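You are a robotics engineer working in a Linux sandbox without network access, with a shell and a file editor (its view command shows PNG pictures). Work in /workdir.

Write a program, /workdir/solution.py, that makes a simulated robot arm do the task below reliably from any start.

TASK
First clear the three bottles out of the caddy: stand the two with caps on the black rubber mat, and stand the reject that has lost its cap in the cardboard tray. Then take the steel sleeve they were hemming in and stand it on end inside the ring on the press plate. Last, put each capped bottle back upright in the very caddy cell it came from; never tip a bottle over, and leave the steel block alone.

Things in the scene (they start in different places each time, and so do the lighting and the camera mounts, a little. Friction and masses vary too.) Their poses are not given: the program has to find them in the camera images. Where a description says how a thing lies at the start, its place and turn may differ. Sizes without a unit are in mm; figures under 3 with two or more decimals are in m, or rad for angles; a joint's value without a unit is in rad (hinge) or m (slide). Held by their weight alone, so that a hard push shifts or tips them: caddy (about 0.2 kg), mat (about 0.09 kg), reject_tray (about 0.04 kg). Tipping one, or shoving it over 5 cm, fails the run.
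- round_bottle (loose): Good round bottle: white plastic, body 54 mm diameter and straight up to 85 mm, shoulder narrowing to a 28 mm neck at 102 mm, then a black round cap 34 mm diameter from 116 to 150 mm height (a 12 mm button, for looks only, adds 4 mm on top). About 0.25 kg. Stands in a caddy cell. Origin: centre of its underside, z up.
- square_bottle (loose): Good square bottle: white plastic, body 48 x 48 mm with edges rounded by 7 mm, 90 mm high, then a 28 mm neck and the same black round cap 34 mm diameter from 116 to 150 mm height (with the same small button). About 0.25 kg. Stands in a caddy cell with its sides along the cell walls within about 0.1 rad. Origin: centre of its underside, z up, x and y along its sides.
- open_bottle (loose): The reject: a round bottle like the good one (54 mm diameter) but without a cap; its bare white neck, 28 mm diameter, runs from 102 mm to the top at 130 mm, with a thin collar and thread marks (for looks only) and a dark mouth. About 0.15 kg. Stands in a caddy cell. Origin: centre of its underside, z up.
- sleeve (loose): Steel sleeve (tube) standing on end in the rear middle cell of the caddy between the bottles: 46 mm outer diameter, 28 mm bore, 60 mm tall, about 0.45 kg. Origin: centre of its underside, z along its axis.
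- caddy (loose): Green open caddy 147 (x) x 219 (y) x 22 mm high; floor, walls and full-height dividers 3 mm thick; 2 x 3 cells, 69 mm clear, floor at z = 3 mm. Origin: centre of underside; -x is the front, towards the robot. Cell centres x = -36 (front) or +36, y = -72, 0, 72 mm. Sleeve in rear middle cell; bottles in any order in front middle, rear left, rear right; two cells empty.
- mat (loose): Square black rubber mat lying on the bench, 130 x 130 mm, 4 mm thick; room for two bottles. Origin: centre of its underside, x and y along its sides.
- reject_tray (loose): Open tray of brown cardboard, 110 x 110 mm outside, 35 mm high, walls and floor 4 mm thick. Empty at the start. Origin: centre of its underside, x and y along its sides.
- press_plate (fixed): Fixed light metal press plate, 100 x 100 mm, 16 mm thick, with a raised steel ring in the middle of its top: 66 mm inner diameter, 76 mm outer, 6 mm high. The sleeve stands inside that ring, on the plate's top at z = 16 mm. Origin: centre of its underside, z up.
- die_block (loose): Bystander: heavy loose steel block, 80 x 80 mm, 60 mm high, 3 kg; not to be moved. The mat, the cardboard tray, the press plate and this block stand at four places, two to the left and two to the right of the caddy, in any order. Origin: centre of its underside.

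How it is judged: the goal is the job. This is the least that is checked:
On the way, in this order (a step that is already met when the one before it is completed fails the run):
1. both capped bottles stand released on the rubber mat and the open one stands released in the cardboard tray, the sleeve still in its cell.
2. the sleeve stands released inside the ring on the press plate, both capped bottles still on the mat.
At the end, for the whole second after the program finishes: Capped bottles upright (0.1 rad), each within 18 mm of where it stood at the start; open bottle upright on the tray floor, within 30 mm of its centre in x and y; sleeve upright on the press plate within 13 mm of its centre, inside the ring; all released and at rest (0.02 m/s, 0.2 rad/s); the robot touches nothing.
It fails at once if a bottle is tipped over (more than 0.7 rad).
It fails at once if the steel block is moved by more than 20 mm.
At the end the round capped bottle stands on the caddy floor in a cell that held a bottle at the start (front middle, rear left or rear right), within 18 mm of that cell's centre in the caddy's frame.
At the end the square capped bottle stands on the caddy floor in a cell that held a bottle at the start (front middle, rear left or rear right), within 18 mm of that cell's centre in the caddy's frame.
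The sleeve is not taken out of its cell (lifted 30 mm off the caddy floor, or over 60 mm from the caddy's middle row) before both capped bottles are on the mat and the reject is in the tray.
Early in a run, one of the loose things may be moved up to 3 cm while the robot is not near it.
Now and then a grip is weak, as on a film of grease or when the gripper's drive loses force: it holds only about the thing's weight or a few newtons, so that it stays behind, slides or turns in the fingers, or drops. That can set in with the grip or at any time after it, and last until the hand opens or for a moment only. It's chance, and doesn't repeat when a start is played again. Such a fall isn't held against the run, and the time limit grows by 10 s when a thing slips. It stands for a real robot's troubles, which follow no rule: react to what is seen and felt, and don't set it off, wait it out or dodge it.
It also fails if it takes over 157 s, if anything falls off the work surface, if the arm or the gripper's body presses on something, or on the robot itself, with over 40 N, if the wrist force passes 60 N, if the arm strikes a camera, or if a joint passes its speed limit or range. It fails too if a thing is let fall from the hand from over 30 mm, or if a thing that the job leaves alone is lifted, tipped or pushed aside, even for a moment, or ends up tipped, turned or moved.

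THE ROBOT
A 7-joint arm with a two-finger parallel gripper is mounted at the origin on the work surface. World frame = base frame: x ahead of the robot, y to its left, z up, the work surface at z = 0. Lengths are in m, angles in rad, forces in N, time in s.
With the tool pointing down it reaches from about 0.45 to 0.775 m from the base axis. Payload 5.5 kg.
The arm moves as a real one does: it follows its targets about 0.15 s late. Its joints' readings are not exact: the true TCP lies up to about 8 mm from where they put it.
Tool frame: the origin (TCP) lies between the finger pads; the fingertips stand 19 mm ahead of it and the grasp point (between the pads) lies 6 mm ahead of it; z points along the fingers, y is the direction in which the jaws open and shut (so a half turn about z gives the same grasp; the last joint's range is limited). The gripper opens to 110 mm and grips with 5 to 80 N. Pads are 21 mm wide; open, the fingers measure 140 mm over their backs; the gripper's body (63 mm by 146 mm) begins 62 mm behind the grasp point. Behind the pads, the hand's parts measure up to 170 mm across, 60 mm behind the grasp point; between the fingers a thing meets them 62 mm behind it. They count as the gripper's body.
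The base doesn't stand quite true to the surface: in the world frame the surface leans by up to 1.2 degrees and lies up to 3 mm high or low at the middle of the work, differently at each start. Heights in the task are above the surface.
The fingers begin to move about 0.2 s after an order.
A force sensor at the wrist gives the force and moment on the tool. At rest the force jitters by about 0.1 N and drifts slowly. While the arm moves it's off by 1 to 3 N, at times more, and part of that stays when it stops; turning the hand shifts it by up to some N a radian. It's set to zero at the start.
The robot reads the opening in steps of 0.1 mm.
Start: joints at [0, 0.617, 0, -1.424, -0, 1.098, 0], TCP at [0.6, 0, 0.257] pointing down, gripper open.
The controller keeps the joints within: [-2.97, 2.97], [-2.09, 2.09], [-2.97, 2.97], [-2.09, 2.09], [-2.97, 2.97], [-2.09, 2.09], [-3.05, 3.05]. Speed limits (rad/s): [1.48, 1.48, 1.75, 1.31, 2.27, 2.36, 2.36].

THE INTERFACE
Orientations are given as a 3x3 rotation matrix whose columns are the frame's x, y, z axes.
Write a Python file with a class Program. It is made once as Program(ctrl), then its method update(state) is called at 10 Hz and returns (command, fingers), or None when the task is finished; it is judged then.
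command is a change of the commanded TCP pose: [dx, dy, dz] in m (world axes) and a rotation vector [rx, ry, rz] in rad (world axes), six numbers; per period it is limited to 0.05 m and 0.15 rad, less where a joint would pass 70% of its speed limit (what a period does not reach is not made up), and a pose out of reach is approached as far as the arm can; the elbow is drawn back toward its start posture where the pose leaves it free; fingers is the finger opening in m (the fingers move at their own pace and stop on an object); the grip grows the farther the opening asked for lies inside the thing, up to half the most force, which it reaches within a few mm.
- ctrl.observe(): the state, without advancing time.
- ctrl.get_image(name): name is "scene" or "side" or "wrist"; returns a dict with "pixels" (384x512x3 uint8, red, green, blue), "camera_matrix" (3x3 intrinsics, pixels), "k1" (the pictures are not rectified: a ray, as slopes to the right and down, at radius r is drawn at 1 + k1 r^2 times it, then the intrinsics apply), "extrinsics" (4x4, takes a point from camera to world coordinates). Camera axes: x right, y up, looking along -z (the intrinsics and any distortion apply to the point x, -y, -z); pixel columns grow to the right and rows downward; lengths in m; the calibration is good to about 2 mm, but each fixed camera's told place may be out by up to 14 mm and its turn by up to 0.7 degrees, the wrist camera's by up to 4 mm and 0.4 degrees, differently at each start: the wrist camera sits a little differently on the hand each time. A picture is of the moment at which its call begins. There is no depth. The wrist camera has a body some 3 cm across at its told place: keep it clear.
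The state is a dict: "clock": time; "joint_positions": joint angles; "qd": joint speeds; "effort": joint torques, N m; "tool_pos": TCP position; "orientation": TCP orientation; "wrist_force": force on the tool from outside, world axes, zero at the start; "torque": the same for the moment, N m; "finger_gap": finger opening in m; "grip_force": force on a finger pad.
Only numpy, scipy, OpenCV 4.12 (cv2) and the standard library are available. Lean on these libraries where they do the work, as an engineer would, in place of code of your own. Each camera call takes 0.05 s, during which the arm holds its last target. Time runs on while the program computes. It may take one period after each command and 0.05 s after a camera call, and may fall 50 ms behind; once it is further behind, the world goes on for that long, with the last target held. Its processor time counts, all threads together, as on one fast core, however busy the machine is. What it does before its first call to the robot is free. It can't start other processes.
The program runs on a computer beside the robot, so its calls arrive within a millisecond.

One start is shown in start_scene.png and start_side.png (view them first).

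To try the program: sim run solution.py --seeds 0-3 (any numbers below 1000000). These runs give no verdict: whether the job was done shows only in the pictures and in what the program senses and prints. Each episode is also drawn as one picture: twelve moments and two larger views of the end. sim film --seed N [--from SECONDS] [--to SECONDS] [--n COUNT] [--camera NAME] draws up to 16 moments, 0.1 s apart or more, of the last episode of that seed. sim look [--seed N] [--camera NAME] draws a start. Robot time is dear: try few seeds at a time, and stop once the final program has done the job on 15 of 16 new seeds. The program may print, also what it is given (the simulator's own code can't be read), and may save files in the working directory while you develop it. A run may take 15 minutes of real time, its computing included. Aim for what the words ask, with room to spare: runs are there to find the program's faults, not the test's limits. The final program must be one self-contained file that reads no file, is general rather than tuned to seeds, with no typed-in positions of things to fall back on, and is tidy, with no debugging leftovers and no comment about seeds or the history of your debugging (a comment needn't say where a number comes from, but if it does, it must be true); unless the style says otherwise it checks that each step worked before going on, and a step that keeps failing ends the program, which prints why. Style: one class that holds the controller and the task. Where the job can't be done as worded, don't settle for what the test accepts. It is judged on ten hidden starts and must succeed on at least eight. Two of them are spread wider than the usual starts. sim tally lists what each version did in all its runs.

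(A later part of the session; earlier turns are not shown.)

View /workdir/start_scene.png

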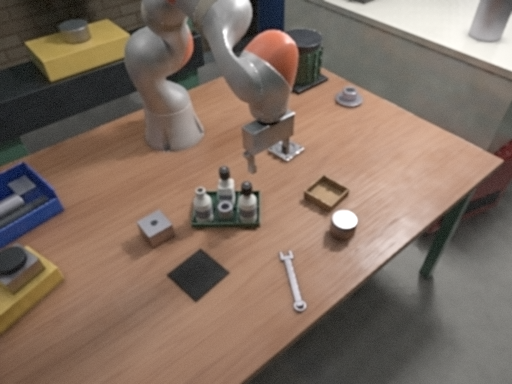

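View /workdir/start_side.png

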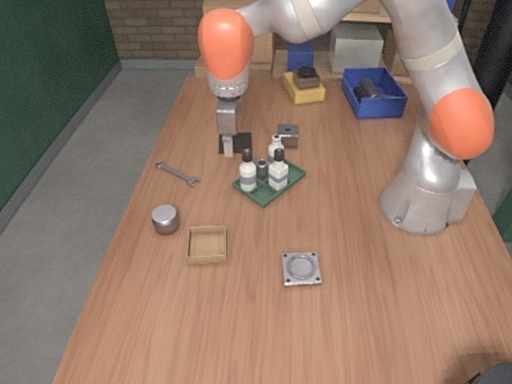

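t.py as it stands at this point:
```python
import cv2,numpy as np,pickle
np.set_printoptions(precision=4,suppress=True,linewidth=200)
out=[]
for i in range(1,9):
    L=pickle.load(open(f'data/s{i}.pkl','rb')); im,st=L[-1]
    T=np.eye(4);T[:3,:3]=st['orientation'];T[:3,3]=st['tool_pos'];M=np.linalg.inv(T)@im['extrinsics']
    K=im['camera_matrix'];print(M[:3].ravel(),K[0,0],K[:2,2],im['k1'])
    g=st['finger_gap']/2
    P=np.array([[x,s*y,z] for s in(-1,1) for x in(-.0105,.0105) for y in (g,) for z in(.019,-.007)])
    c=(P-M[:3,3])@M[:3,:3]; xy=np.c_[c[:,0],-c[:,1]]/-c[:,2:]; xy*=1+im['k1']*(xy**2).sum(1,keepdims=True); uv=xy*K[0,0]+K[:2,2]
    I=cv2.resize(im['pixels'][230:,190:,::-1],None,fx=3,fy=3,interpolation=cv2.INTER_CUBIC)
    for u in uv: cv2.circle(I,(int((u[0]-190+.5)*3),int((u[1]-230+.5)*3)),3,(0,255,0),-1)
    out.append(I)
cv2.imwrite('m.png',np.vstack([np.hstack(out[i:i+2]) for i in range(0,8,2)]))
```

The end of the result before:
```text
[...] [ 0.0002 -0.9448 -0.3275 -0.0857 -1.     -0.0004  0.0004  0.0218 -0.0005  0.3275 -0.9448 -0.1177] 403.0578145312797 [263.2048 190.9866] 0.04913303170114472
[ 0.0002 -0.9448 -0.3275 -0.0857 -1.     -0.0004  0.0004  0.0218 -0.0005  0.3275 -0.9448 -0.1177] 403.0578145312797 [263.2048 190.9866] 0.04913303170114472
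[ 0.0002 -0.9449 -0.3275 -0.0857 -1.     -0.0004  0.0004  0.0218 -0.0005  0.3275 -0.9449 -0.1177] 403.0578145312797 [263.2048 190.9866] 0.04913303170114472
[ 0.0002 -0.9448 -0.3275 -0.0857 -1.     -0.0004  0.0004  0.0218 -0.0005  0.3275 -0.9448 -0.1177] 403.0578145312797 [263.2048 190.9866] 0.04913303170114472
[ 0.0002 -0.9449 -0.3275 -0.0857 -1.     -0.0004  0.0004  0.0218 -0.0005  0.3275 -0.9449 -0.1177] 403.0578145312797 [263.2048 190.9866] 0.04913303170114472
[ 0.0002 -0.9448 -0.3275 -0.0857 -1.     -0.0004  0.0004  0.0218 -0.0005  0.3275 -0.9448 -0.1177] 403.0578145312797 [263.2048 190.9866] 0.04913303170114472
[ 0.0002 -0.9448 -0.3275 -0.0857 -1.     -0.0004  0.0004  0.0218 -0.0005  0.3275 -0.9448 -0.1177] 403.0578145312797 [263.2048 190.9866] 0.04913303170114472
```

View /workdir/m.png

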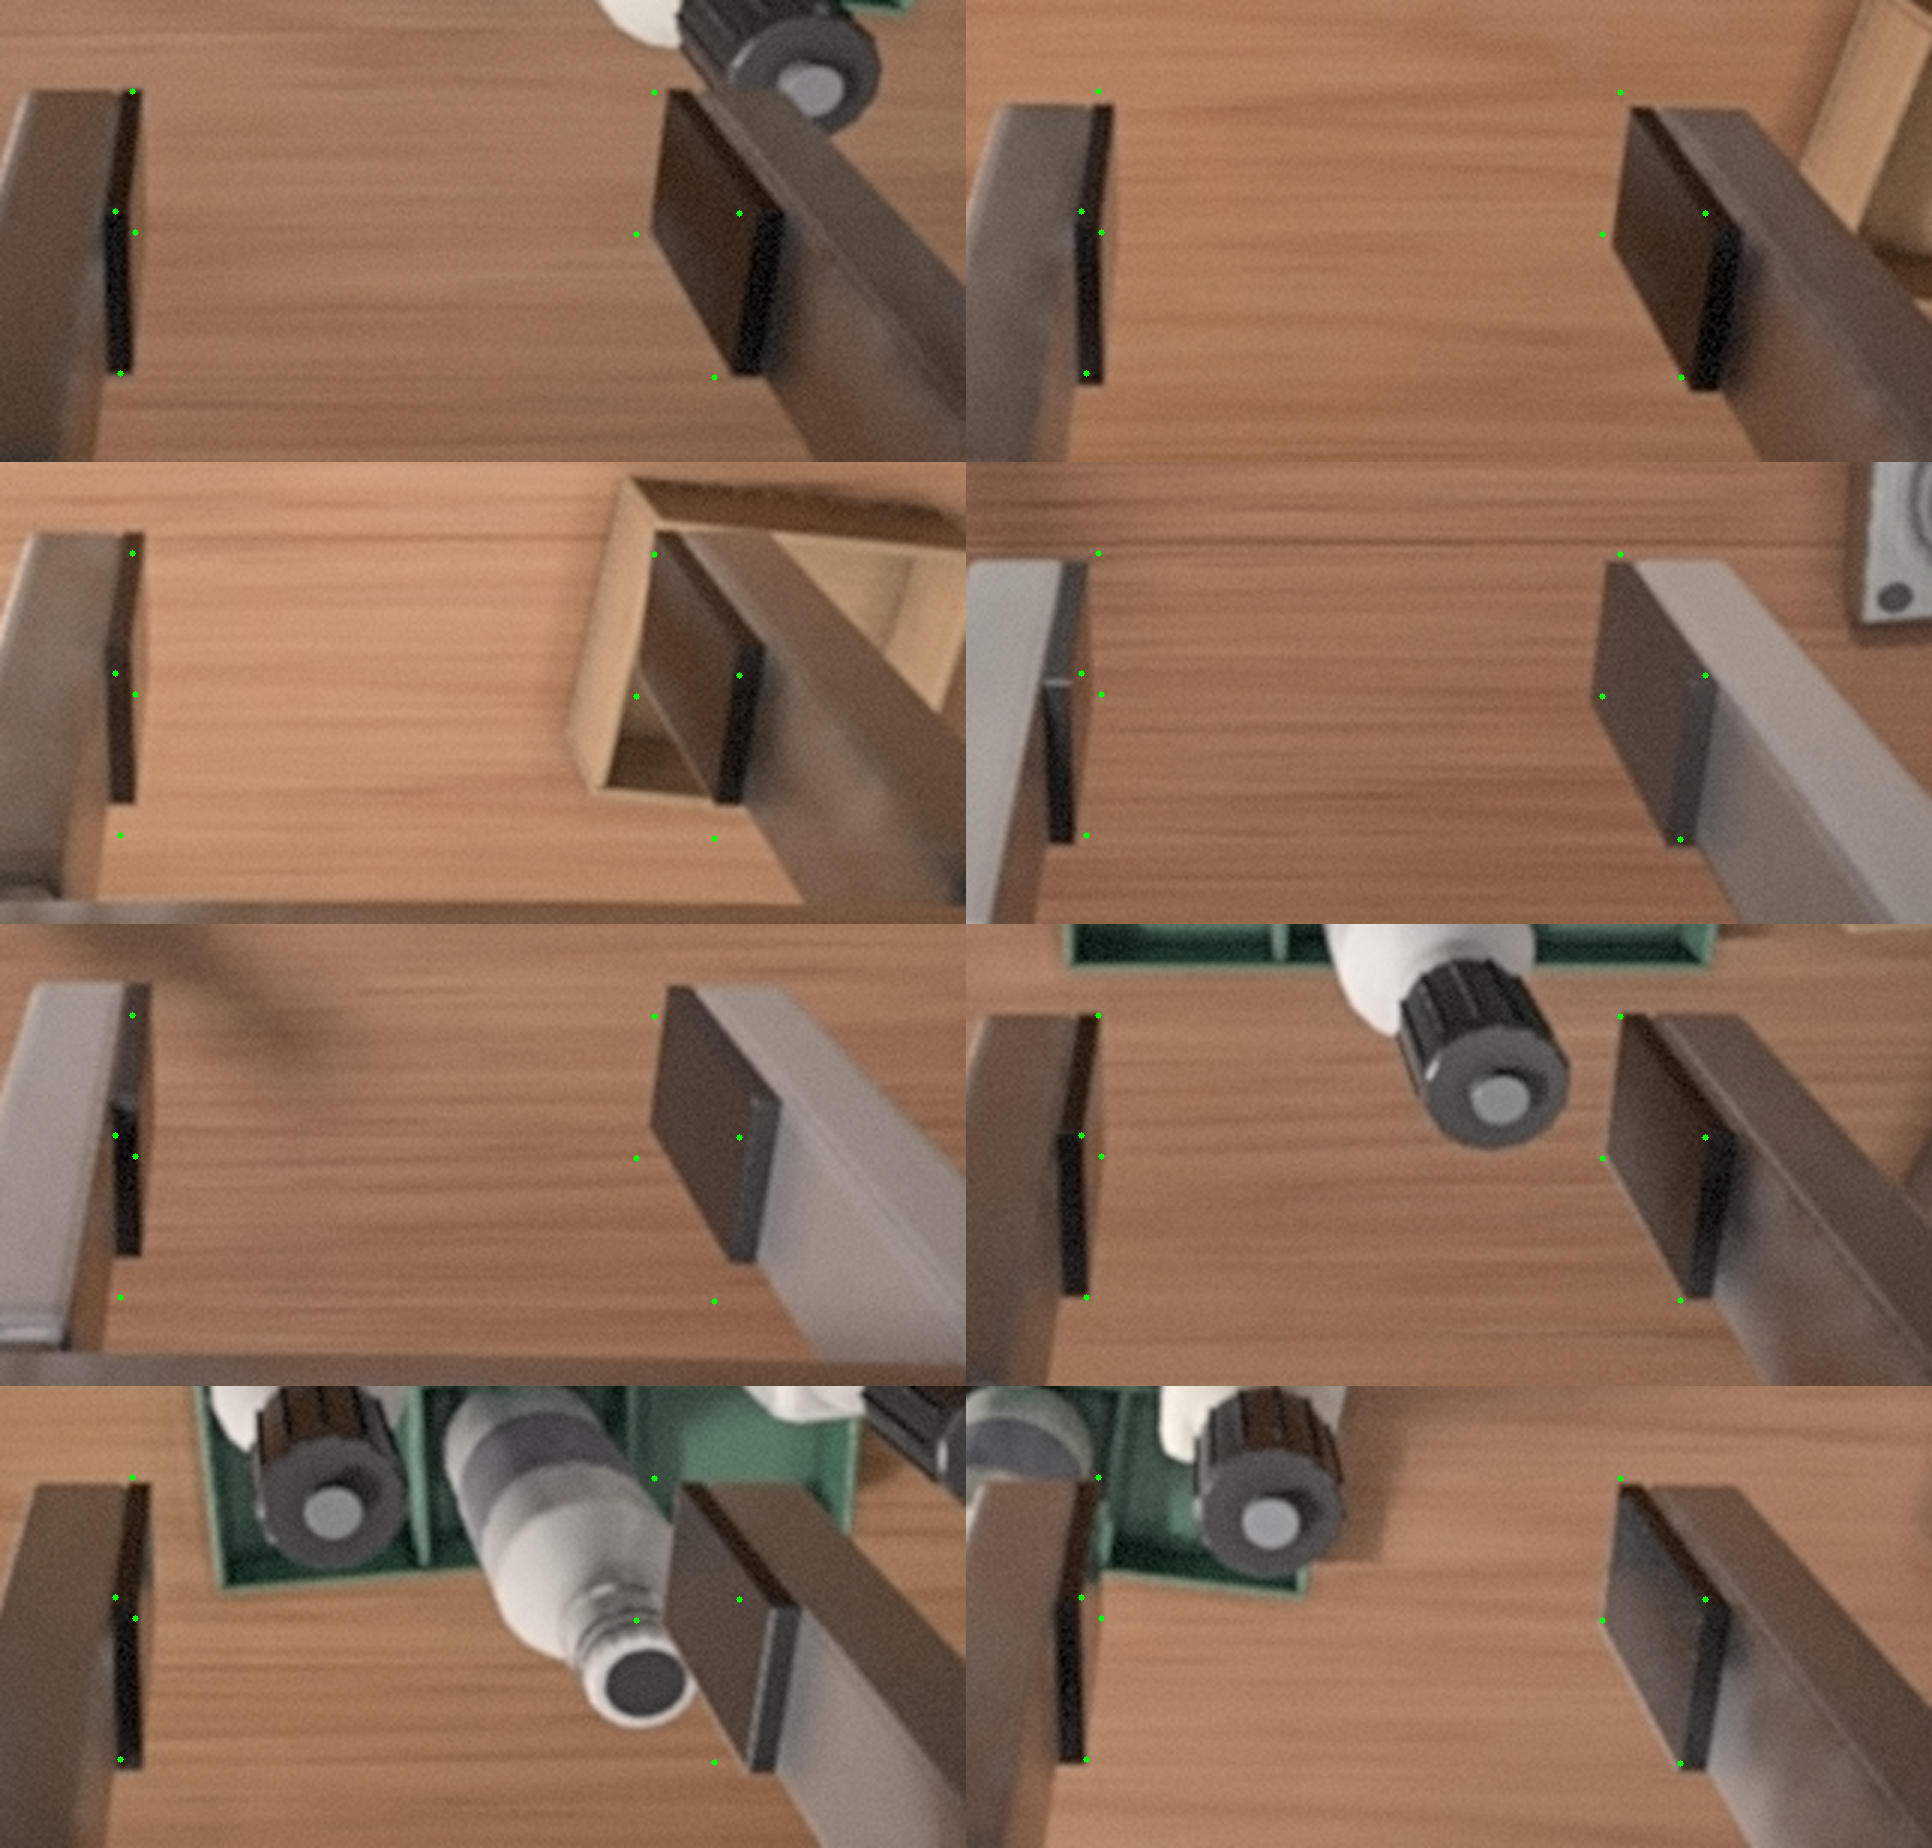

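```bash
cd /workdir; cat > vis.py <<'E'
from types import SimpleNamespace

import cv2
import numpy as np
from scipy.spatial.transform import Rotation

# Edge cues: how the log colour (red, green, blue) changes on crossing an edge outwards.
LIGHT, DARK, GREY, GREEN, ANY = range(5)
CUES = np.array([[-1, -1, -1], [1, 1, 1], [3, 0, -3], [3, -3, 0], [1, 1, 1]], np.float32) / 3

class Program:
    # ------------------------------------------------------------------ edge models

    @staticmethod
    def line(a, b, outward, cue, step=0.008):
        """Edge points, one per row: position, tangent, outward direction, cue."""
        a, b = np.array(a, float), np.array(b, float)
        length = np.linalg.norm(b - a)
        n = max(2, round(length / step))
        return np.array([[*(a + (b - a) * (i + 0.5) / n), *(b - a) / length, *outward, cue]
                         for i in range(n)])

    @staticmethod
    def circle(radius, z, cue, n=32):
        angles = np.arange(n) * 2 * np.pi / n
        return np.array([[radius * c, radius * s, z, -s, c, 0, c, s, 0, cue]
                         for c, s in zip(np.cos(angles), np.sin(angles))])

    def rectangle(self, x, y, z, cue, step=0.008):
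        return np.vstack([self.line((s * x, -y, z), (s * x, y, z), (s, 0, 0), cue, step) for s in (-1, 1)]
                         + [self.line((-x, s * y, z), (x, s * y, z), (0, s, 0), cue, step) for s in (-1, 1)])

    def build_models(self):
        rect, circle = self.rectangle, self.circle
        cells = [rect(0.0345, 0.0345, 0.022, DARK, 0.014) + np.r_[x, y, np.zeros(8)]
                 for x in (-0.036, 0.036) for y in (-0.072, 0, 0.072)]
        parts = {
            'caddy': cells,
            'caddy outline': [rect(0.0735, 0.1095, 0.022, GREEN)],
            'mat': [rect(0.065, 0.065, 0.004, DARK)],
            'tray': [rect(0.055, 0.055, 0.035, LIGHT), rect(0.051, 0.051, 0.035, DARK)],
            'plate': [rect(0.05, 0.05, 0.016, GREY, 0.006), circle(0.033, 0.022, ANY, 20), circle(0.038, 0.022, ANY, 20)],
            'block': [rect(0.04, 0.04, 0.06, GREY, 0.006)],
            'capped': [circle(0.017, 0.150, ANY), circle(0.006, 0.154, LIGHT, 24)],
            'open': [circle(0.014, 0.130, ANY, 20), circle(0.0105, 0.130, DARK)],
            'sleeve': [circle(0.023, 0.06, ANY), circle(0.014, 0.06, DARK)],
        }
        return {kind: np.vstack(rows) for kind, rows in parts.items()}

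    def pad_model(self, gap):
        """Edges of the dark finger pads that the wrist camera sees, in the tool frame."""
        x, y, tip, heel, thick, step = 0.0105, gap / 2, 0.019, -0.007, 0.003, 0.001
        rows = []
        for s in (-1, 1):
            rows += [self.line((-x, s * y, tip), (-x, s * (y + 0.011), tip), (-1, 0, 0), ANY, step),
                     self.line((x, s * y, heel), (x, s * (y + thick), heel), (1, 0, 0), DARK, step / 2),
                     self.line((-x, s * y, heel), (x, s * y, heel), (0, -s, 0), DARK, 2 * step),
                     self.line((-x, s * y, tip), (-x, s * y, heel), (0, -s, 0), DARK, 2 * step)]
        rows += [self.line((-x, -y, tip), (x, -y, tip), (0, 1, 0), DARK, 2 * step),
                 self.line((x, -y, tip), (x, -y, heel), (0, 1, 0), DARK, 2 * step)]
        return np.vstack(rows)

    # ------------------------------------------------------------------ vision

    @staticmethod
    def turn(yaw):
        c, s = np.cos(yaw), np.sin(yaw)
        return np.array([[c, -s, 0], [s, c, 0], [0, 0, 1]])

    @staticmethod
    def project(view, points):
        p = (points - view.camera[:3, 3]) @ view.camera[:3, :3]
        slope = p[..., :2] * (1, -1) / np.maximum(-p[..., 2:], 1e-3)
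        slope *= 1 + view.k1 * np.minimum((slope ** 2).sum(-1, keepdims=True), 2)
        return slope * view.K.diagonal()[:2] + view.K[:2, 2]

    def hide(self, view, points):
        """Blank out the convex body spanned by these world points."""
        hull = cv2.convexHull(self.project(view, points).clip(-3000, 3000).astype(np.int32))
        cv2.fillConvexPoly(view.clear, hull, 0)

    def snap(self):
        state, image = self.ctrl.observe(), self.ctrl.get_image('wrist')
        tool = np.eye(4)
        tool[:3, :3], tool[:3, 3] = state['orientation'], state['tool_pos']
        log = np.log(image['pixels'].astype(np.float32) + 20)
        view = SimpleNamespace(log=cv2.GaussianBlur(log, (0, 0), 0.8), K=np.array(image['camera_matrix']),
                               k1=image['k1'], camera=np.array(image['extrinsics']), tool=tool,
                               gap=state['finger_gap'], clear=np.zeros(log.shape[:2], np.float32))
        view.camera[:3, 3] += tool[:3, :3] @ self.mount_shift
        view.clear[3:-3, 3:-3] = 1
        for s in (-1, 1):
            finger = np.array([[x, s * (view.gap / 2 + y), z] for x in (-0.012, 0.013)
                               for y in (-0.001, 0.017) for z in (0.020, -0.06)])
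            self.hide(view, finger @ tool[:3, :3].T + tool[:3, 3])
        return view

    @staticmethod
    def strength(gradient, cue):
        """Edge strength from 0 to 1, given the change of the cue's channel per pixel."""
        gradient = np.where(cue == ANY, np.abs(gradient), np.maximum(gradient, 0))
        return gradient ** 2 / (gradient ** 2 + 0.035 ** 2)

    def search(self, view, kind, centre, reach, yaws=(0,), pixel=0.002):
        """Slide a model over the picture, rectified to the model's height; return (score, pose)."""
        model = self.models[kind]
        height = model[0, 2]
        margin = int(np.hypot(model[:, 0], model[:, 1]).max() / pixel) + 4
        n = int(reach / pixel)
        axis = np.arange(-n - margin, n + margin + 1) * pixel
        grid = np.stack(np.meshgrid(axis, axis, [height], indexing='ij'), -1)[:, :, 0] + centre[:3]
        uv = self.project(view, grid).astype(np.float32)
        flat = cv2.remap(view.log, uv, None, cv2.INTER_LINEAR, borderMode=cv2.BORDER_REPLICATE)
        clear = cv2.erode(cv2.remap(view.clear, uv, None, cv2.INTER_NEAREST), None)
        along_x, along_y = (cv2.Sobel(flat, -1, *order, scale=1 / 8) for order in ((0, 1), (1, 0)))
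        maps = {}
        best = (-1, None)
        for yaw in yaws:
            turn = self.turn(yaw)
            offsets = np.rint((model[:, :3] @ turn.T)[:, :2] / pixel).astype(int) + margin
            bins = np.rint((np.arctan2(model[:, 7], model[:, 6]) + yaw) * 8 / np.pi).astype(int) % 16
            total = np.zeros((2 * n + 1, 2 * n + 1), np.float32)
            for (i, j), b, cue in zip(offsets, bins, model[:, 9].astype(int)):
                if (b, cue) not in maps:
                    across = cv2.addWeighted(along_x, np.cos(b * np.pi / 8), along_y, np.sin(b * np.pi / 8), 0)
                    edge = self.strength(across @ CUES[cue], cue)
                    maps[b, cue] = np.where(clear > 0, edge, np.float32(0.2))
                total += maps[b, cue][i:i + 2 * n + 1, j:j + 2 * n + 1]
            i, j = np.unravel_index(total.argmax(), total.shape)
            if total[i, j] / len(model) > best[0]:
                best = (total[i, j] / len(model), np.r_[centre[:3] + np.array([i - n, j - n, 0]) * pixel, yaw])
        return best

    def edge_candidates(self, view, model, pose, offsets):
        """For each visible model point: how its image moves with the pose, and the edges across it."""
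        turn = self.turn(pose[3])
        arm = model[:, :3] @ turn.T
        points, eps = arm + pose[:3], 1e-4
        uv = self.project(view, points)
        motion = np.stack([self.project(view, points + eps * e) - uv for e in np.eye(3)], -1) / eps
        tangent, outward = (np.einsum('nij,nj->ni', motion, model[:, k:k + 3] @ turn.T) for k in (3, 6))
        normal = tangent[:, ::-1] * (1, -1) / np.linalg.norm(tangent, axis=1, keepdims=True)
        normal *= np.sign((normal * outward).sum(1, keepdims=True))
        shift = np.einsum('ni,nij->nj', normal, motion)
        jacobian = np.c_[shift, shift[:, 1] * arm[:, 0] - shift[:, 0] * arm[:, 1]]
        samples = (uv[:, None] + offsets[:, None] * normal[:, None]).astype(np.float32)
        cue = model[:, 9].astype(int)
        profile = np.einsum('nkc,nc->nk', cv2.remap(view.log, samples, None, cv2.INTER_LINEAR), CUES[cue])
        slope = np.gradient(profile, axis=1)
        slope = np.where(cue[:, None] == ANY, np.abs(slope), slope)
        left, mid, right = slope[:, :-2], slope[:, 1:-1], slope[:, 2:]
        clear = cv2.remap(view.clear, samples, None, cv2.INTER_NEAREST)
        peak = (mid >= left) & (mid > right) & (clear[:, 1:-1] > 0)
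        place = offsets[1:-1] + np.where(peak, (right - left) / np.maximum(4 * mid - 2 * left - 2 * right, 1e-6), 0)
        seen = clear[:, len(offsets) // 2] > 0
        return jacobian[seen], place[seen], (peak * self.strength(mid, cue[:, None]))[seen]

    def fit(self, pairs, guess, spread, reach=5):
        """Fit a pose (x, y, z, yaw) to (view, model) pairs, given the guess's standard deviations.

        Returns the pose and the mean edge strength on the model's visible points."""
        pose, stiffness = np.array(guess, float), np.diag(1 / np.square(spread))
        for span in (reach, 3):
            offsets = np.arange(-span - 2, span + 3.0)
            found = [self.edge_candidates(view, model, pose, offsets) for view, model in pairs]
            jacobian, place, strength = (np.vstack(part) for part in zip(*found))
            if len(place) < 0.3 * sum(len(model) for _, model in pairs):
                return pose, 0.0
            rows, step = np.arange(len(place)), np.zeros(4)
            for sigma in np.geomspace(span * 0.7, 0.8, 7):
                match = strength * np.exp(-0.5 * ((place - (jacobian @ step)[:, None]) / sigma) ** 2)
                best = match.argmax(1)
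                weighted = jacobian.T * match[rows, best] / (2 * sigma) ** 2
                step = np.linalg.solve(weighted @ jacobian + stiffness,
                                       weighted @ place[rows, best] + stiffness @ (guess - pose))
            pose += step
        return pose, match.max(1).mean()

    def calibrate(self, views):
        """Correct the wrist camera's told place so that the pads appear where they are."""
        pairs = []
        for view in views:
            local = SimpleNamespace(**vars(view))
            local.camera, local.clear = np.linalg.inv(view.tool) @ view.camera, np.ones_like(view.clear)
            pairs.append((local, self.pad_model(view.gap)))
        starts = [np.array([x, y, 0, 0]) for x in (-0.003, 0, 0.003) for y in (-0.003, 0, 0.003)]
        pose, quality = max((self.fit(pairs, start, (0.004, 0.004, 0.003, 0.004), 6) for start in starts),
                            key=lambda result: result[1])
        return pose, quality
E
cat > t.py <<'E'
import cv2,numpy as np,pickle,time
from vis import *
cv2.setNumThreads(1)
np.set_printoptions(precision=4,suppress=True,linewidth=200)
class C:
    def observe(s): return s.st
    def get_image(s,n): return s.im
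out=[]
def draw(P,I,v,model,pose,k=2,col=(0,255,0)):
    for u in P.project(v,model[:,:3]@P.turn(pose[3]).T+pose[:3]): cv2.circle(I,(int((u[0]+.5)*k),int((u[1]+.5)*k)),1,col,-1)
for i in range(1,9):
    L=pickle.load(open(f'data/s{i}.pkl','rb'))
    P=Program();P.ctrl=C();P.mount_shift=np.zeros(3);P.models=P.build_models()
    def views():
        V=[]
        for im,st in L: P.ctrl.im,P.ctrl.st=im,st; V.append(P.snap())
        return V
    V=views(); t=time.process_time()
    for sub in (V[1:2],V[4:],V[3:]): pose,q=P.calibrate(sub); print(i,pose*1000,round(q,2))
    print('t',time.process_time()-t)
    P.mount_shift=-pose[:3]; V=views()
    ims=[cv2.resize(l[0]['pixels'][...,::-1],None,fx=2,fy=2) for l in L]
    t=time.process_time()
    for kind in ['caddy outline','mat','tray','plate','block']:
        for j in (1,2,3):
            v=V[j]
            yaws=np.arange(-45,45,5)*np.pi/180
            s,p=P.search(v,kind,np.r_[0.56,v.tool[1,3],0],0.25,yaws,0.003)
            k=kind.split()[0]
            p,q=P.fit([(v,P.models[k])],p,(.01,.01,.008,.1))
            print('  ',kind,j,round(float(s),2),round(q,2),p)
            if q>.3: draw(P,ims[j],v,P.models[k],p)
    print('t',time.process_time()-t)
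    out.append(np.hstack(ims[1:4]))
cv2.imwrite('m.png',np.vstack(out[:3]))
E
OMP_NUM_THREADS=1 python3 t.py
```

```text
1 [-0.7951 -1.5162 -0.832  -2.2962] 0.83
1 [-0.7942 -1.451  -0.8128 -2.0533] 0.81
1 [-0.8118 -1.4731 -0.8153 -2.682 ] 0.82
t 0.08603022999999954
   caddy outline 1 0.3 0.04 [0.3284 0.3425 0.0011 0.1248]
   caddy outline 2 0.76 0.57 [ 0.5519 -0.1095 -0.0029 -0.1189]
   caddy outline 3 0.79 0.51 [ 0.5501 -0.1104 -0.0021 -0.1172]
   mat 1 0.96 0.76 [0.6358 0.2489 0.0056 0.1572]
   mat 2 0.91 0.68 [0.6353 0.2455 0.0068 0.1598]
   mat 3 0.61 0.42 [ 0.491  -0.3351 -0.0006 -0.1845]
   tray 1 0.27 0.22 [ 0.3935  0.3    -0.0001  0.1729]
   tray 2 0.46 0.43 [ 0.5779 -0.0551 -0.0004 -0.1182]
   tray 3 0.73 0.55 [ 0.4905 -0.3178 -0.0008 -0.1856]
   plate 1 0.38 0.26 [0.3807 0.2789 0.0019 0.1807]
   plate 2 0.61 0.39 [ 0.5841 -0.0516 -0.0014 -0.1157]
   plate 3 0.81 0.64 [ 0.6413 -0.3077  0.0099  0.0603]
   block 1 0.93 0.73 [ 0.3934  0.2845 -0.001   0.1727]
   block 2 0.55 0.43 [ 0.5385 -0.0332 -0.0005 -0.1137]
   block 3 0.56 0.43 [ 0.5223 -0.1796  0.     -0.1262]
t 2.695448109999999
2 [ 2.416  -1.939   0.7992  3.6694] 0.76
2 [ 2.5517 -1.8206  0.9415  2.1138] 0.87
2 [ 2.5334 -1.8847  0.9107  2.9143] 0.82
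t 0.08951865799999936
   caddy outline 1 0.42 0.3 [0.6461 0.0231 0.0037 0.0971]
   caddy outline 2 0.87 0.62 [ 0.6487 -0.0016  0.0005  0.0898]
   caddy outline 3 0.5 0.33 [ 0.6488 -0.0197  0.0012  0.0879]
   mat 1 0.58 0.59 [0.6352 0.0326 0.0008 0.0835]
   mat 2 0.59 0.42 [ 0.636   0.0421 -0.0013  0.0894]
   mat 3 0.98 0.9 [ 0.5444 -0.3791 -0.0047 -0.0768]
   tray 1 0.4 0.33 [ 0.5116  0.3214 -0.0106  0.0783]
   tray 2 0.42 0.23 [0.6378 0.0244 0.0003 0.1106]
   tray 3 0.71 0.64 [ 0.4122 -0.2664 -0.0017 -0.1598]
   plate 1 0.86 0.67 [0.5059 0.3258 0.0099 0.071 ]
   plate 2 0.57 0.38 [ 0.6292 -0.0672 -0.003   0.0789]
   plate 3 0.55 0.35 [ 0.6778 -0.0606 -0.0018  0.0864]
   block 1 0.95 0.76 [0.3928 0.2284 0.0018 0.1231]
   block 2 0.62 0.51 [ 0.6252 -0.0658 -0.0024  0.0777]
   block 3 0.65 0.49 [ 0.6247 -0.0861 -0.0022  0.0852]
t 0.9833885429999984
3 [-1.0706 -1.5424  3.9947 -4.1802] 0.76
3 [-0.9503 -1.4455  4.1003 -2.6712] 0.76
3 [-1.0817 -1.4416  3.9642 -5.0749] 0.79
t 0.06561271800000057
   caddy outline 1 0.69 0.49 [ 0.5731  0.1149  0.0037 -0.0202]
   caddy outline 2 0.74 0.55 [ 0.5716  0.1134  0.0022 -0.0218]
   caddy outline 3 0.28 0.28 [ 0.566  -0.0309 -0.0012 -0.0113]
   mat 1 0.98 0.85 [0.3812 0.2561 0.0071 0.0001]
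   mat 2 0.68 0.56 [ 0.3841 -0.1984 -0.0097 -0.1022]
   mat 3 0.54 0.58 [ 0.3835 -0.167  -0.007  -0.107 ]
   tray 1 0.39 0.18 [ 0.5626  0.138   0.0004 -0.1063]
   tray 2 0.57 0.54 [ 0.3989 -0.1704  0.0069 -0.1043]
   tray 3 0.48 0.67 [ 0.3954 -0.1718  0.0057 -0.107 ]
   plate 1 0.53 0.3 [ 0.5488  0.1752  0.0021 -0.0108]
   plate 2 0.52 0.36 [ 0.5942  0.0517 -0.0002 -0.0205]
   plate 3 0.87 0.61 [ 0.4868 -0.315   0.0144  0.0352]
   block 1 0.93 0.77 [0.5397 0.2996 0.0074 0.1251]
   block 2 0.55 0.41 [ 0.5454  0.0445 -0.0008 -0.0251]
   block 3 0.48 0.43 [ 0.5027 -0.3035  0.0001  0.0353]
t 0.5533137870000004
4 [ 0.9885  1.3708  0.1106 -1.464 ] 0.54
4 [ 1.3985  1.2567  0.5602 -0.6235] 0.64
4 [ 1.2273  1.2664  0.3377 -1.5629] 0.58
t 0.09336041600000122
   caddy outline 1 0.77 0.57 [ 0.6496  0.1354 -0.0017  0.2862]
   caddy outline 2 0.8 0.6 [ 0.6488  0.1344 -0.0006  0.2871]
   caddy outline 3 0.29 0.08 [ 0.4365 -0.203   0.001   0.0683]
   mat 1 0.97 0.82 [0.5106 0.3386 0.0015 0.0922]
   mat 2 0.57 0.51 [ 0.6546  0.0928 -0.0012  0.2903]
   mat 3 0.53 0.58 [ 0.3239 -0.4237 -0.0007  0.1904]
   tray 1 0.44 0.37 [ 0.6175  0.1847 -0.0029  0.2882]
   tray 2 0.42 0.26 [0.6357 0.146  0.0005 0.2755]
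   tray 3 0.58 0.58 [ 0.3541 -0.3998  0.0077  0.1896]
   plate 1 0.52 0.35 [ 0.6565  0.2004 -0.0027  0.2817]
   plate 2 0.56 0.36 [0.6072 0.186  0.0023 0.2827]
   plate 3 0.84 0.63 [ 0.4685 -0.2642  0.0127  0.1123]
   block 1 0.9 0.64 [ 0.3687  0.2643  0.0059 -0.0133]
   block 2 0.58 0.44 [ 0.6024  0.1775 -0.0009  0.2817]
   block 3 0.48 0.44 [ 0.4704 -0.2575 -0.0001  0.1121]
t 0.7279999309999994
5 [-3.0618 -2.5005  2.6528  2.7214] 0.55
5 [-3.1135 -2.3417  2.6827  2.6576] 0.58
5 [-3.1812 -2.3532  2.5437  3.6021] 0.55
t 0.16690230599999722
   caddy outline 1 0.76 0.48 [ 0.5696  0.1339 -0.002   0.1418]
   caddy outline 2 0.75 0.57 [ 0.5704  0.1337 -0.0002  0.1409]
   caddy outline 3 0.27 0.15 [ 0.4781 -0.2788  0.0011  0.0666]
   mat 1 0.83 0.67 [0.5309 0.3421 0.0126 0.1493]
   mat 2 0.56 0.25 [0.553  0.0687 0.0031 0.1467]
   mat 3 0.98 0.92 [ 0.4648 -0.327  -0.0051  0.0699]
   tray 1 0.68 0.63 [0.546  0.3522 0.0098 0.1486]
   tray 2 0.45 0.2 [ 0.5651  0.2147 -0.0009  0.2468]
   tray 3 0.49 0.27 [ 0.5927 -0.3851  0.003  -0.0007]
   plate 1 0.64 0.39 [0.5854 0.1982 0.0013 0.1414]
   plate 2 0.62 0.42 [ 0.6033  0.0766 -0.0016  0.1387]
   plate 3 0.82 0.68 [ 0.5989 -0.3813  0.0044 -0.0022]
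   block 1 0.94 0.77 [0.4173 0.3173 0.0104 0.0685]
   block 2 0.61 0.42 [0.5551 0.059  0.0006 0.1348]
   block 3 0.48 0.44 [ 0.6082 -0.3777 -0.     -0.0034]
t 0.8732473420000026
6 [-0.7761 -0.2879 -0.631  -4.0338] 0.74
6 [-0.6121 -0.2541 -0.4263 -2.9884] 0.82
6 [-0.7133 -0.2778 -0.5006 -3.2376] 0.76
t 0.10252339599999871
   caddy outline 1 0.31 0.11 [ 0.3443  0.1359  0.0012 -0.1925]
   caddy outline 2 0.79 0.59 [ 0.5293 -0.0479 -0.0007 -0.0044]
   caddy outline 3 0.68 0.44 [ 0.5265 -0.0488 -0.0004 -0.006 ]
   mat 1 0.93 0.77 [ 0.5401  0.4063  0.0124 -0.177 ]
   mat 2 0.63 0.51 [ 0.5381 -0.2519 -0.0017  0.0445]
   mat 3 0.69 0.47 [ 0.5363 -0.2569 -0.0024  0.0575]
   tray 1 0.58 0.46 [ 0.3936  0.1861  0.0007 -0.1876]
   tray 2 0.51 0.66 [ 0.5345 -0.2454  0.0005  0.0554]
   tray 3 0.68 0.69 [ 0.5315 -0.2463 -0.0008  0.0578]
   plate 1 0.83 0.61 [ 0.3868  0.1927  0.0148 -0.1935]
   plate 2 0.57 0.37 [ 0.5546  0.013  -0.0009 -0.0042]
   plate 3 0.58 0.37 [ 0.5505 -0.1087 -0.0038 -0.0021]
   block 1 0.51 0.34 [ 0.5111  0.0462 -0.0013 -0.005 ]
   block 2 0.58 0.44 [ 0.5097  0.0199 -0.0001 -0.0015]
   block 3 0.92 0.75 [ 0.3812 -0.3006  0.0044 -0.2436]
t 0.7578161629999975
7 [-0.6259 -2.5999 -2.4687 -2.0117] 0.75
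7 [-0.5566 -2.6329 -2.2707 -2.0631] 0.71
7 [-0.57   -2.6315 -2.187  -2.4337] 0.71
t 0.09170232499999997
   caddy outline 1 0.32 0.1 [ 0.3609  0.3523  0.0016 -0.0274]
   caddy outline 2 0.78 0.51 [ 0.4795 -0.0773  0.0022  0.0992]
   caddy outline 3 0.73 0.48 [ 0.4773 -0.0781  0.0021  0.0942]
   mat 1 0.53 0.46 [ 0.377   0.2894 -0.0106 -0.021 ]
   mat 2 0.59 0.44 [ 0.4883 -0.0341  0.0008  0.0943]
   mat 3 0.72 0.92 [ 0.3218 -0.3542  0.0022  0.1034]
   tray 1 0.51 0.37 [ 0.4015  0.282   0.0062 -0.0338]
   tray 2 0.48 0.41 [ 0.5041 -0.0902  0.0056  0.0946]
   tray 3 0.66 0.62 [ 0.5077 -0.3028  0.0063 -0.1429]
   plate 1 0.88 0.61 [ 0.3911  0.2894  0.016  -0.0321]
   plate 2 0.61 0.37 [ 0.448  -0.0197  0.0041  0.0993]
   plate 3 0.62 0.45 [ 0.5079 -0.1359  0.0024  0.098 ]
   block 1 0.93 0.79 [0.6075 0.2567 0.0095 0.4075]
   block 2 0.62 0.44 [ 0.455  -0.0107 -0.0012  0.1059]
   block 3 0.54 0.48 [ 0.4663 -0.1558 -0.0007  0.0991]
t 0.6902180950000023
8 [ 0.3137 -0.0209 -0.7061  2.741 ] 0.71
8 [ 0.427   0.1058 -0.493   1.4966] 0.71
8 [ 0.3683  0.0591 -0.5331  3.9462] 0.74
t 0.07934462499999739
   caddy outline 1 0.64 0.49 [ 0.4777  0.0782 -0.0014 -0.1401]
   caddy outline 2 0.65 0.49 [ 0.4781  0.0776 -0.0027 -0.1413]
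   caddy outline 3 0.34 0.23 [ 0.4658 -0.0169 -0.0009 -0.1228]
   mat 1 0.72 0.48 [0.5723 0.3938 0.0013 0.0421]
   mat 2 0.62 0.45 [ 0.4875  0.0458  0.0019 -0.1426]
   mat 3 0.97 0.91 [ 0.6457 -0.3329  0.0023 -0.196 ]
   tray 1 0.61 0.68 [0.5652 0.3979 0.0019 0.0472]
   tray 2 0.47 0.32 [ 0.505   0.1063 -0.0007 -0.1323]
   tray 3 0.38 0.2 [ 0.4871 -0.019   0.0015  0.4527]
   plate 1 0.84 0.65 [ 0.378   0.2842  0.0107 -0.1472]
   plate 2 0.58 0.39 [ 0.4947  0.013   0.0005 -0.1345]
   plate 3 0.46 0.26 [ 0.4241 -0.3069  0.0051 -0.0998]
   block 1 0.58 0.4 [ 0.4708  0.1632 -0.0003 -0.1342]
   block 2 0.61 0.44 [ 0.452   0.0146 -0.0033 -0.1415]
   block 3 0.93 0.71 [ 0.4398 -0.2964  0.0109 -0.1094]
t 0.6482070669999977
```

```bash
cd /workdir; cat > t2.py <<'E'
import cv2,numpy as np,pickle,time
from vis import *
np.set_printoptions(precision=4,suppress=True,linewidth=200)
class C:
    def observe(s): return s.st
    def get_image(s,n): return s.im
def crop(P,px,v,model,pose,S=380):
    uv=P.project(v,model[:,:3]@P.turn(pose[3]).T+pose[:3]); c=(uv.max(0)+uv.min(0))/2; k=S/((uv.max(0)-uv.min(0)).max()*1.3)
    I=cv2.warpAffine(px[...,::-1],np.array([[k,0,S/2-k*c[0]],[0,k,S/2-k*c[1]]]),(S,S),flags=cv2.INTER_CUBIC)
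    for u in (uv-c)*k+S/2: cv2.circle(I,(int(u[0]+.5),int(u[1]+.5)),1,(0,0,255),-1)
    return I
if __name__=='__main__':
  out=[]
  for i in range(1,6):
    L=pickle.load(open(f'data/s{i}.pkl','rb'))
    P=Program();P.ctrl=C();P.mount_shift=np.zeros(3);P.models=P.build_models()
    def views():
        V=[]
        for im,st in L: P.ctrl.im,P.ctrl.st=im,st; V.append(P.snap())
        return V
    V=views();pose,q=P.calibrate(V[3:]);P.mount_shift=-pose[:3]; V=views();row=[]
    for kind in ['caddy outline','mat','tray','plate','block']:
        s,p,j=max([(*P.search(V[j],kind,np.r_[0.56,V[j].tool[1,3],0],0.25,np.arange(-45,45,5)*np.pi/180,0.003),j) for j in (1,2,3)],key=lambda r:r[0])
        k=kind.split()[0]
        p,q=P.fit([(V[j],P.models[k])],p,(.01,.01,.02,.1)); print(i,k,p,q)
        row.append(crop(P,L[j][0]['pixels'],V[j],P.models[k],p))
    out.append(np.hstack(row))
  cv2.imwrite('m.png',np.vstack(out))
E
python3 t2.py
```

View /workdir/m.png

```text
1 caddy [ 0.55   -0.1104 -0.0024 -0.117 ] 0.513293864624956
1 mat [0.6359 0.2489 0.0063 0.1566] 0.7574746442343054
1 tray [ 0.4905 -0.3178 -0.0009 -0.1857] 0.5519498274428524
1 plate [ 0.6413 -0.3076  0.0112  0.0601] 0.6556401363462053
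1 block [ 0.3932  0.2845 -0.0014  0.1733] 0.7298741830856843
2 caddy [ 0.6487 -0.0016  0.0006  0.0898] 0.6171135911575739
2 mat [ 0.5443 -0.3792 -0.0051 -0.0767] 0.902715900113706
2 tray [ 0.4121 -0.2664 -0.002  -0.1598] 0.6400522850968429
2 plate [0.5065 0.3256 0.0119 0.0706] 0.6736288235380172
2 block [0.393  0.2285 0.0022 0.1233] 0.7659477220882558
3 caddy [ 0.5717  0.1134  0.0024 -0.0218] 0.5531269838547301
3 mat [ 0.3817  0.2561  0.0082 -0.0005] 0.8521875197128221
3 tray [ 0.3993 -0.1701  0.0078 -0.1045] 0.5395007394462875
3 plate [ 0.4875 -0.3148  0.0166  0.0356] 0.6403103164696224
3 block [0.54   0.2996 0.0088 0.125 ] 0.7763238623629543
4 caddy [ 0.6488  0.1344 -0.0006  0.2871] 0.5956934956350238
4 mat [0.5106 0.3386 0.0017 0.0923] 0.8223337257515294
4 tray [ 0.3547 -0.3994  0.0089  0.1899] 0.5938373969605214
4 plate [ 0.4692 -0.2642  0.0148  0.112 ] 0.6468483061628133
4 block [ 0.3703  0.2644  0.0084 -0.0126] 0.6452260045996022
5 caddy [ 0.5696  0.1339 -0.0022  0.1419] 0.47598204505086616
5 mat [ 0.4647 -0.3271 -0.0056  0.07  ] 0.9202379341186951
5 tray [0.5465 0.352  0.0114 0.1485] 0.6277233808411716
5 plate [ 0.5989 -0.3811  0.005  -0.0023] 0.6846236928029674
5 block [0.4184 0.3172 0.0128 0.0683] 0.8029362436766517
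```

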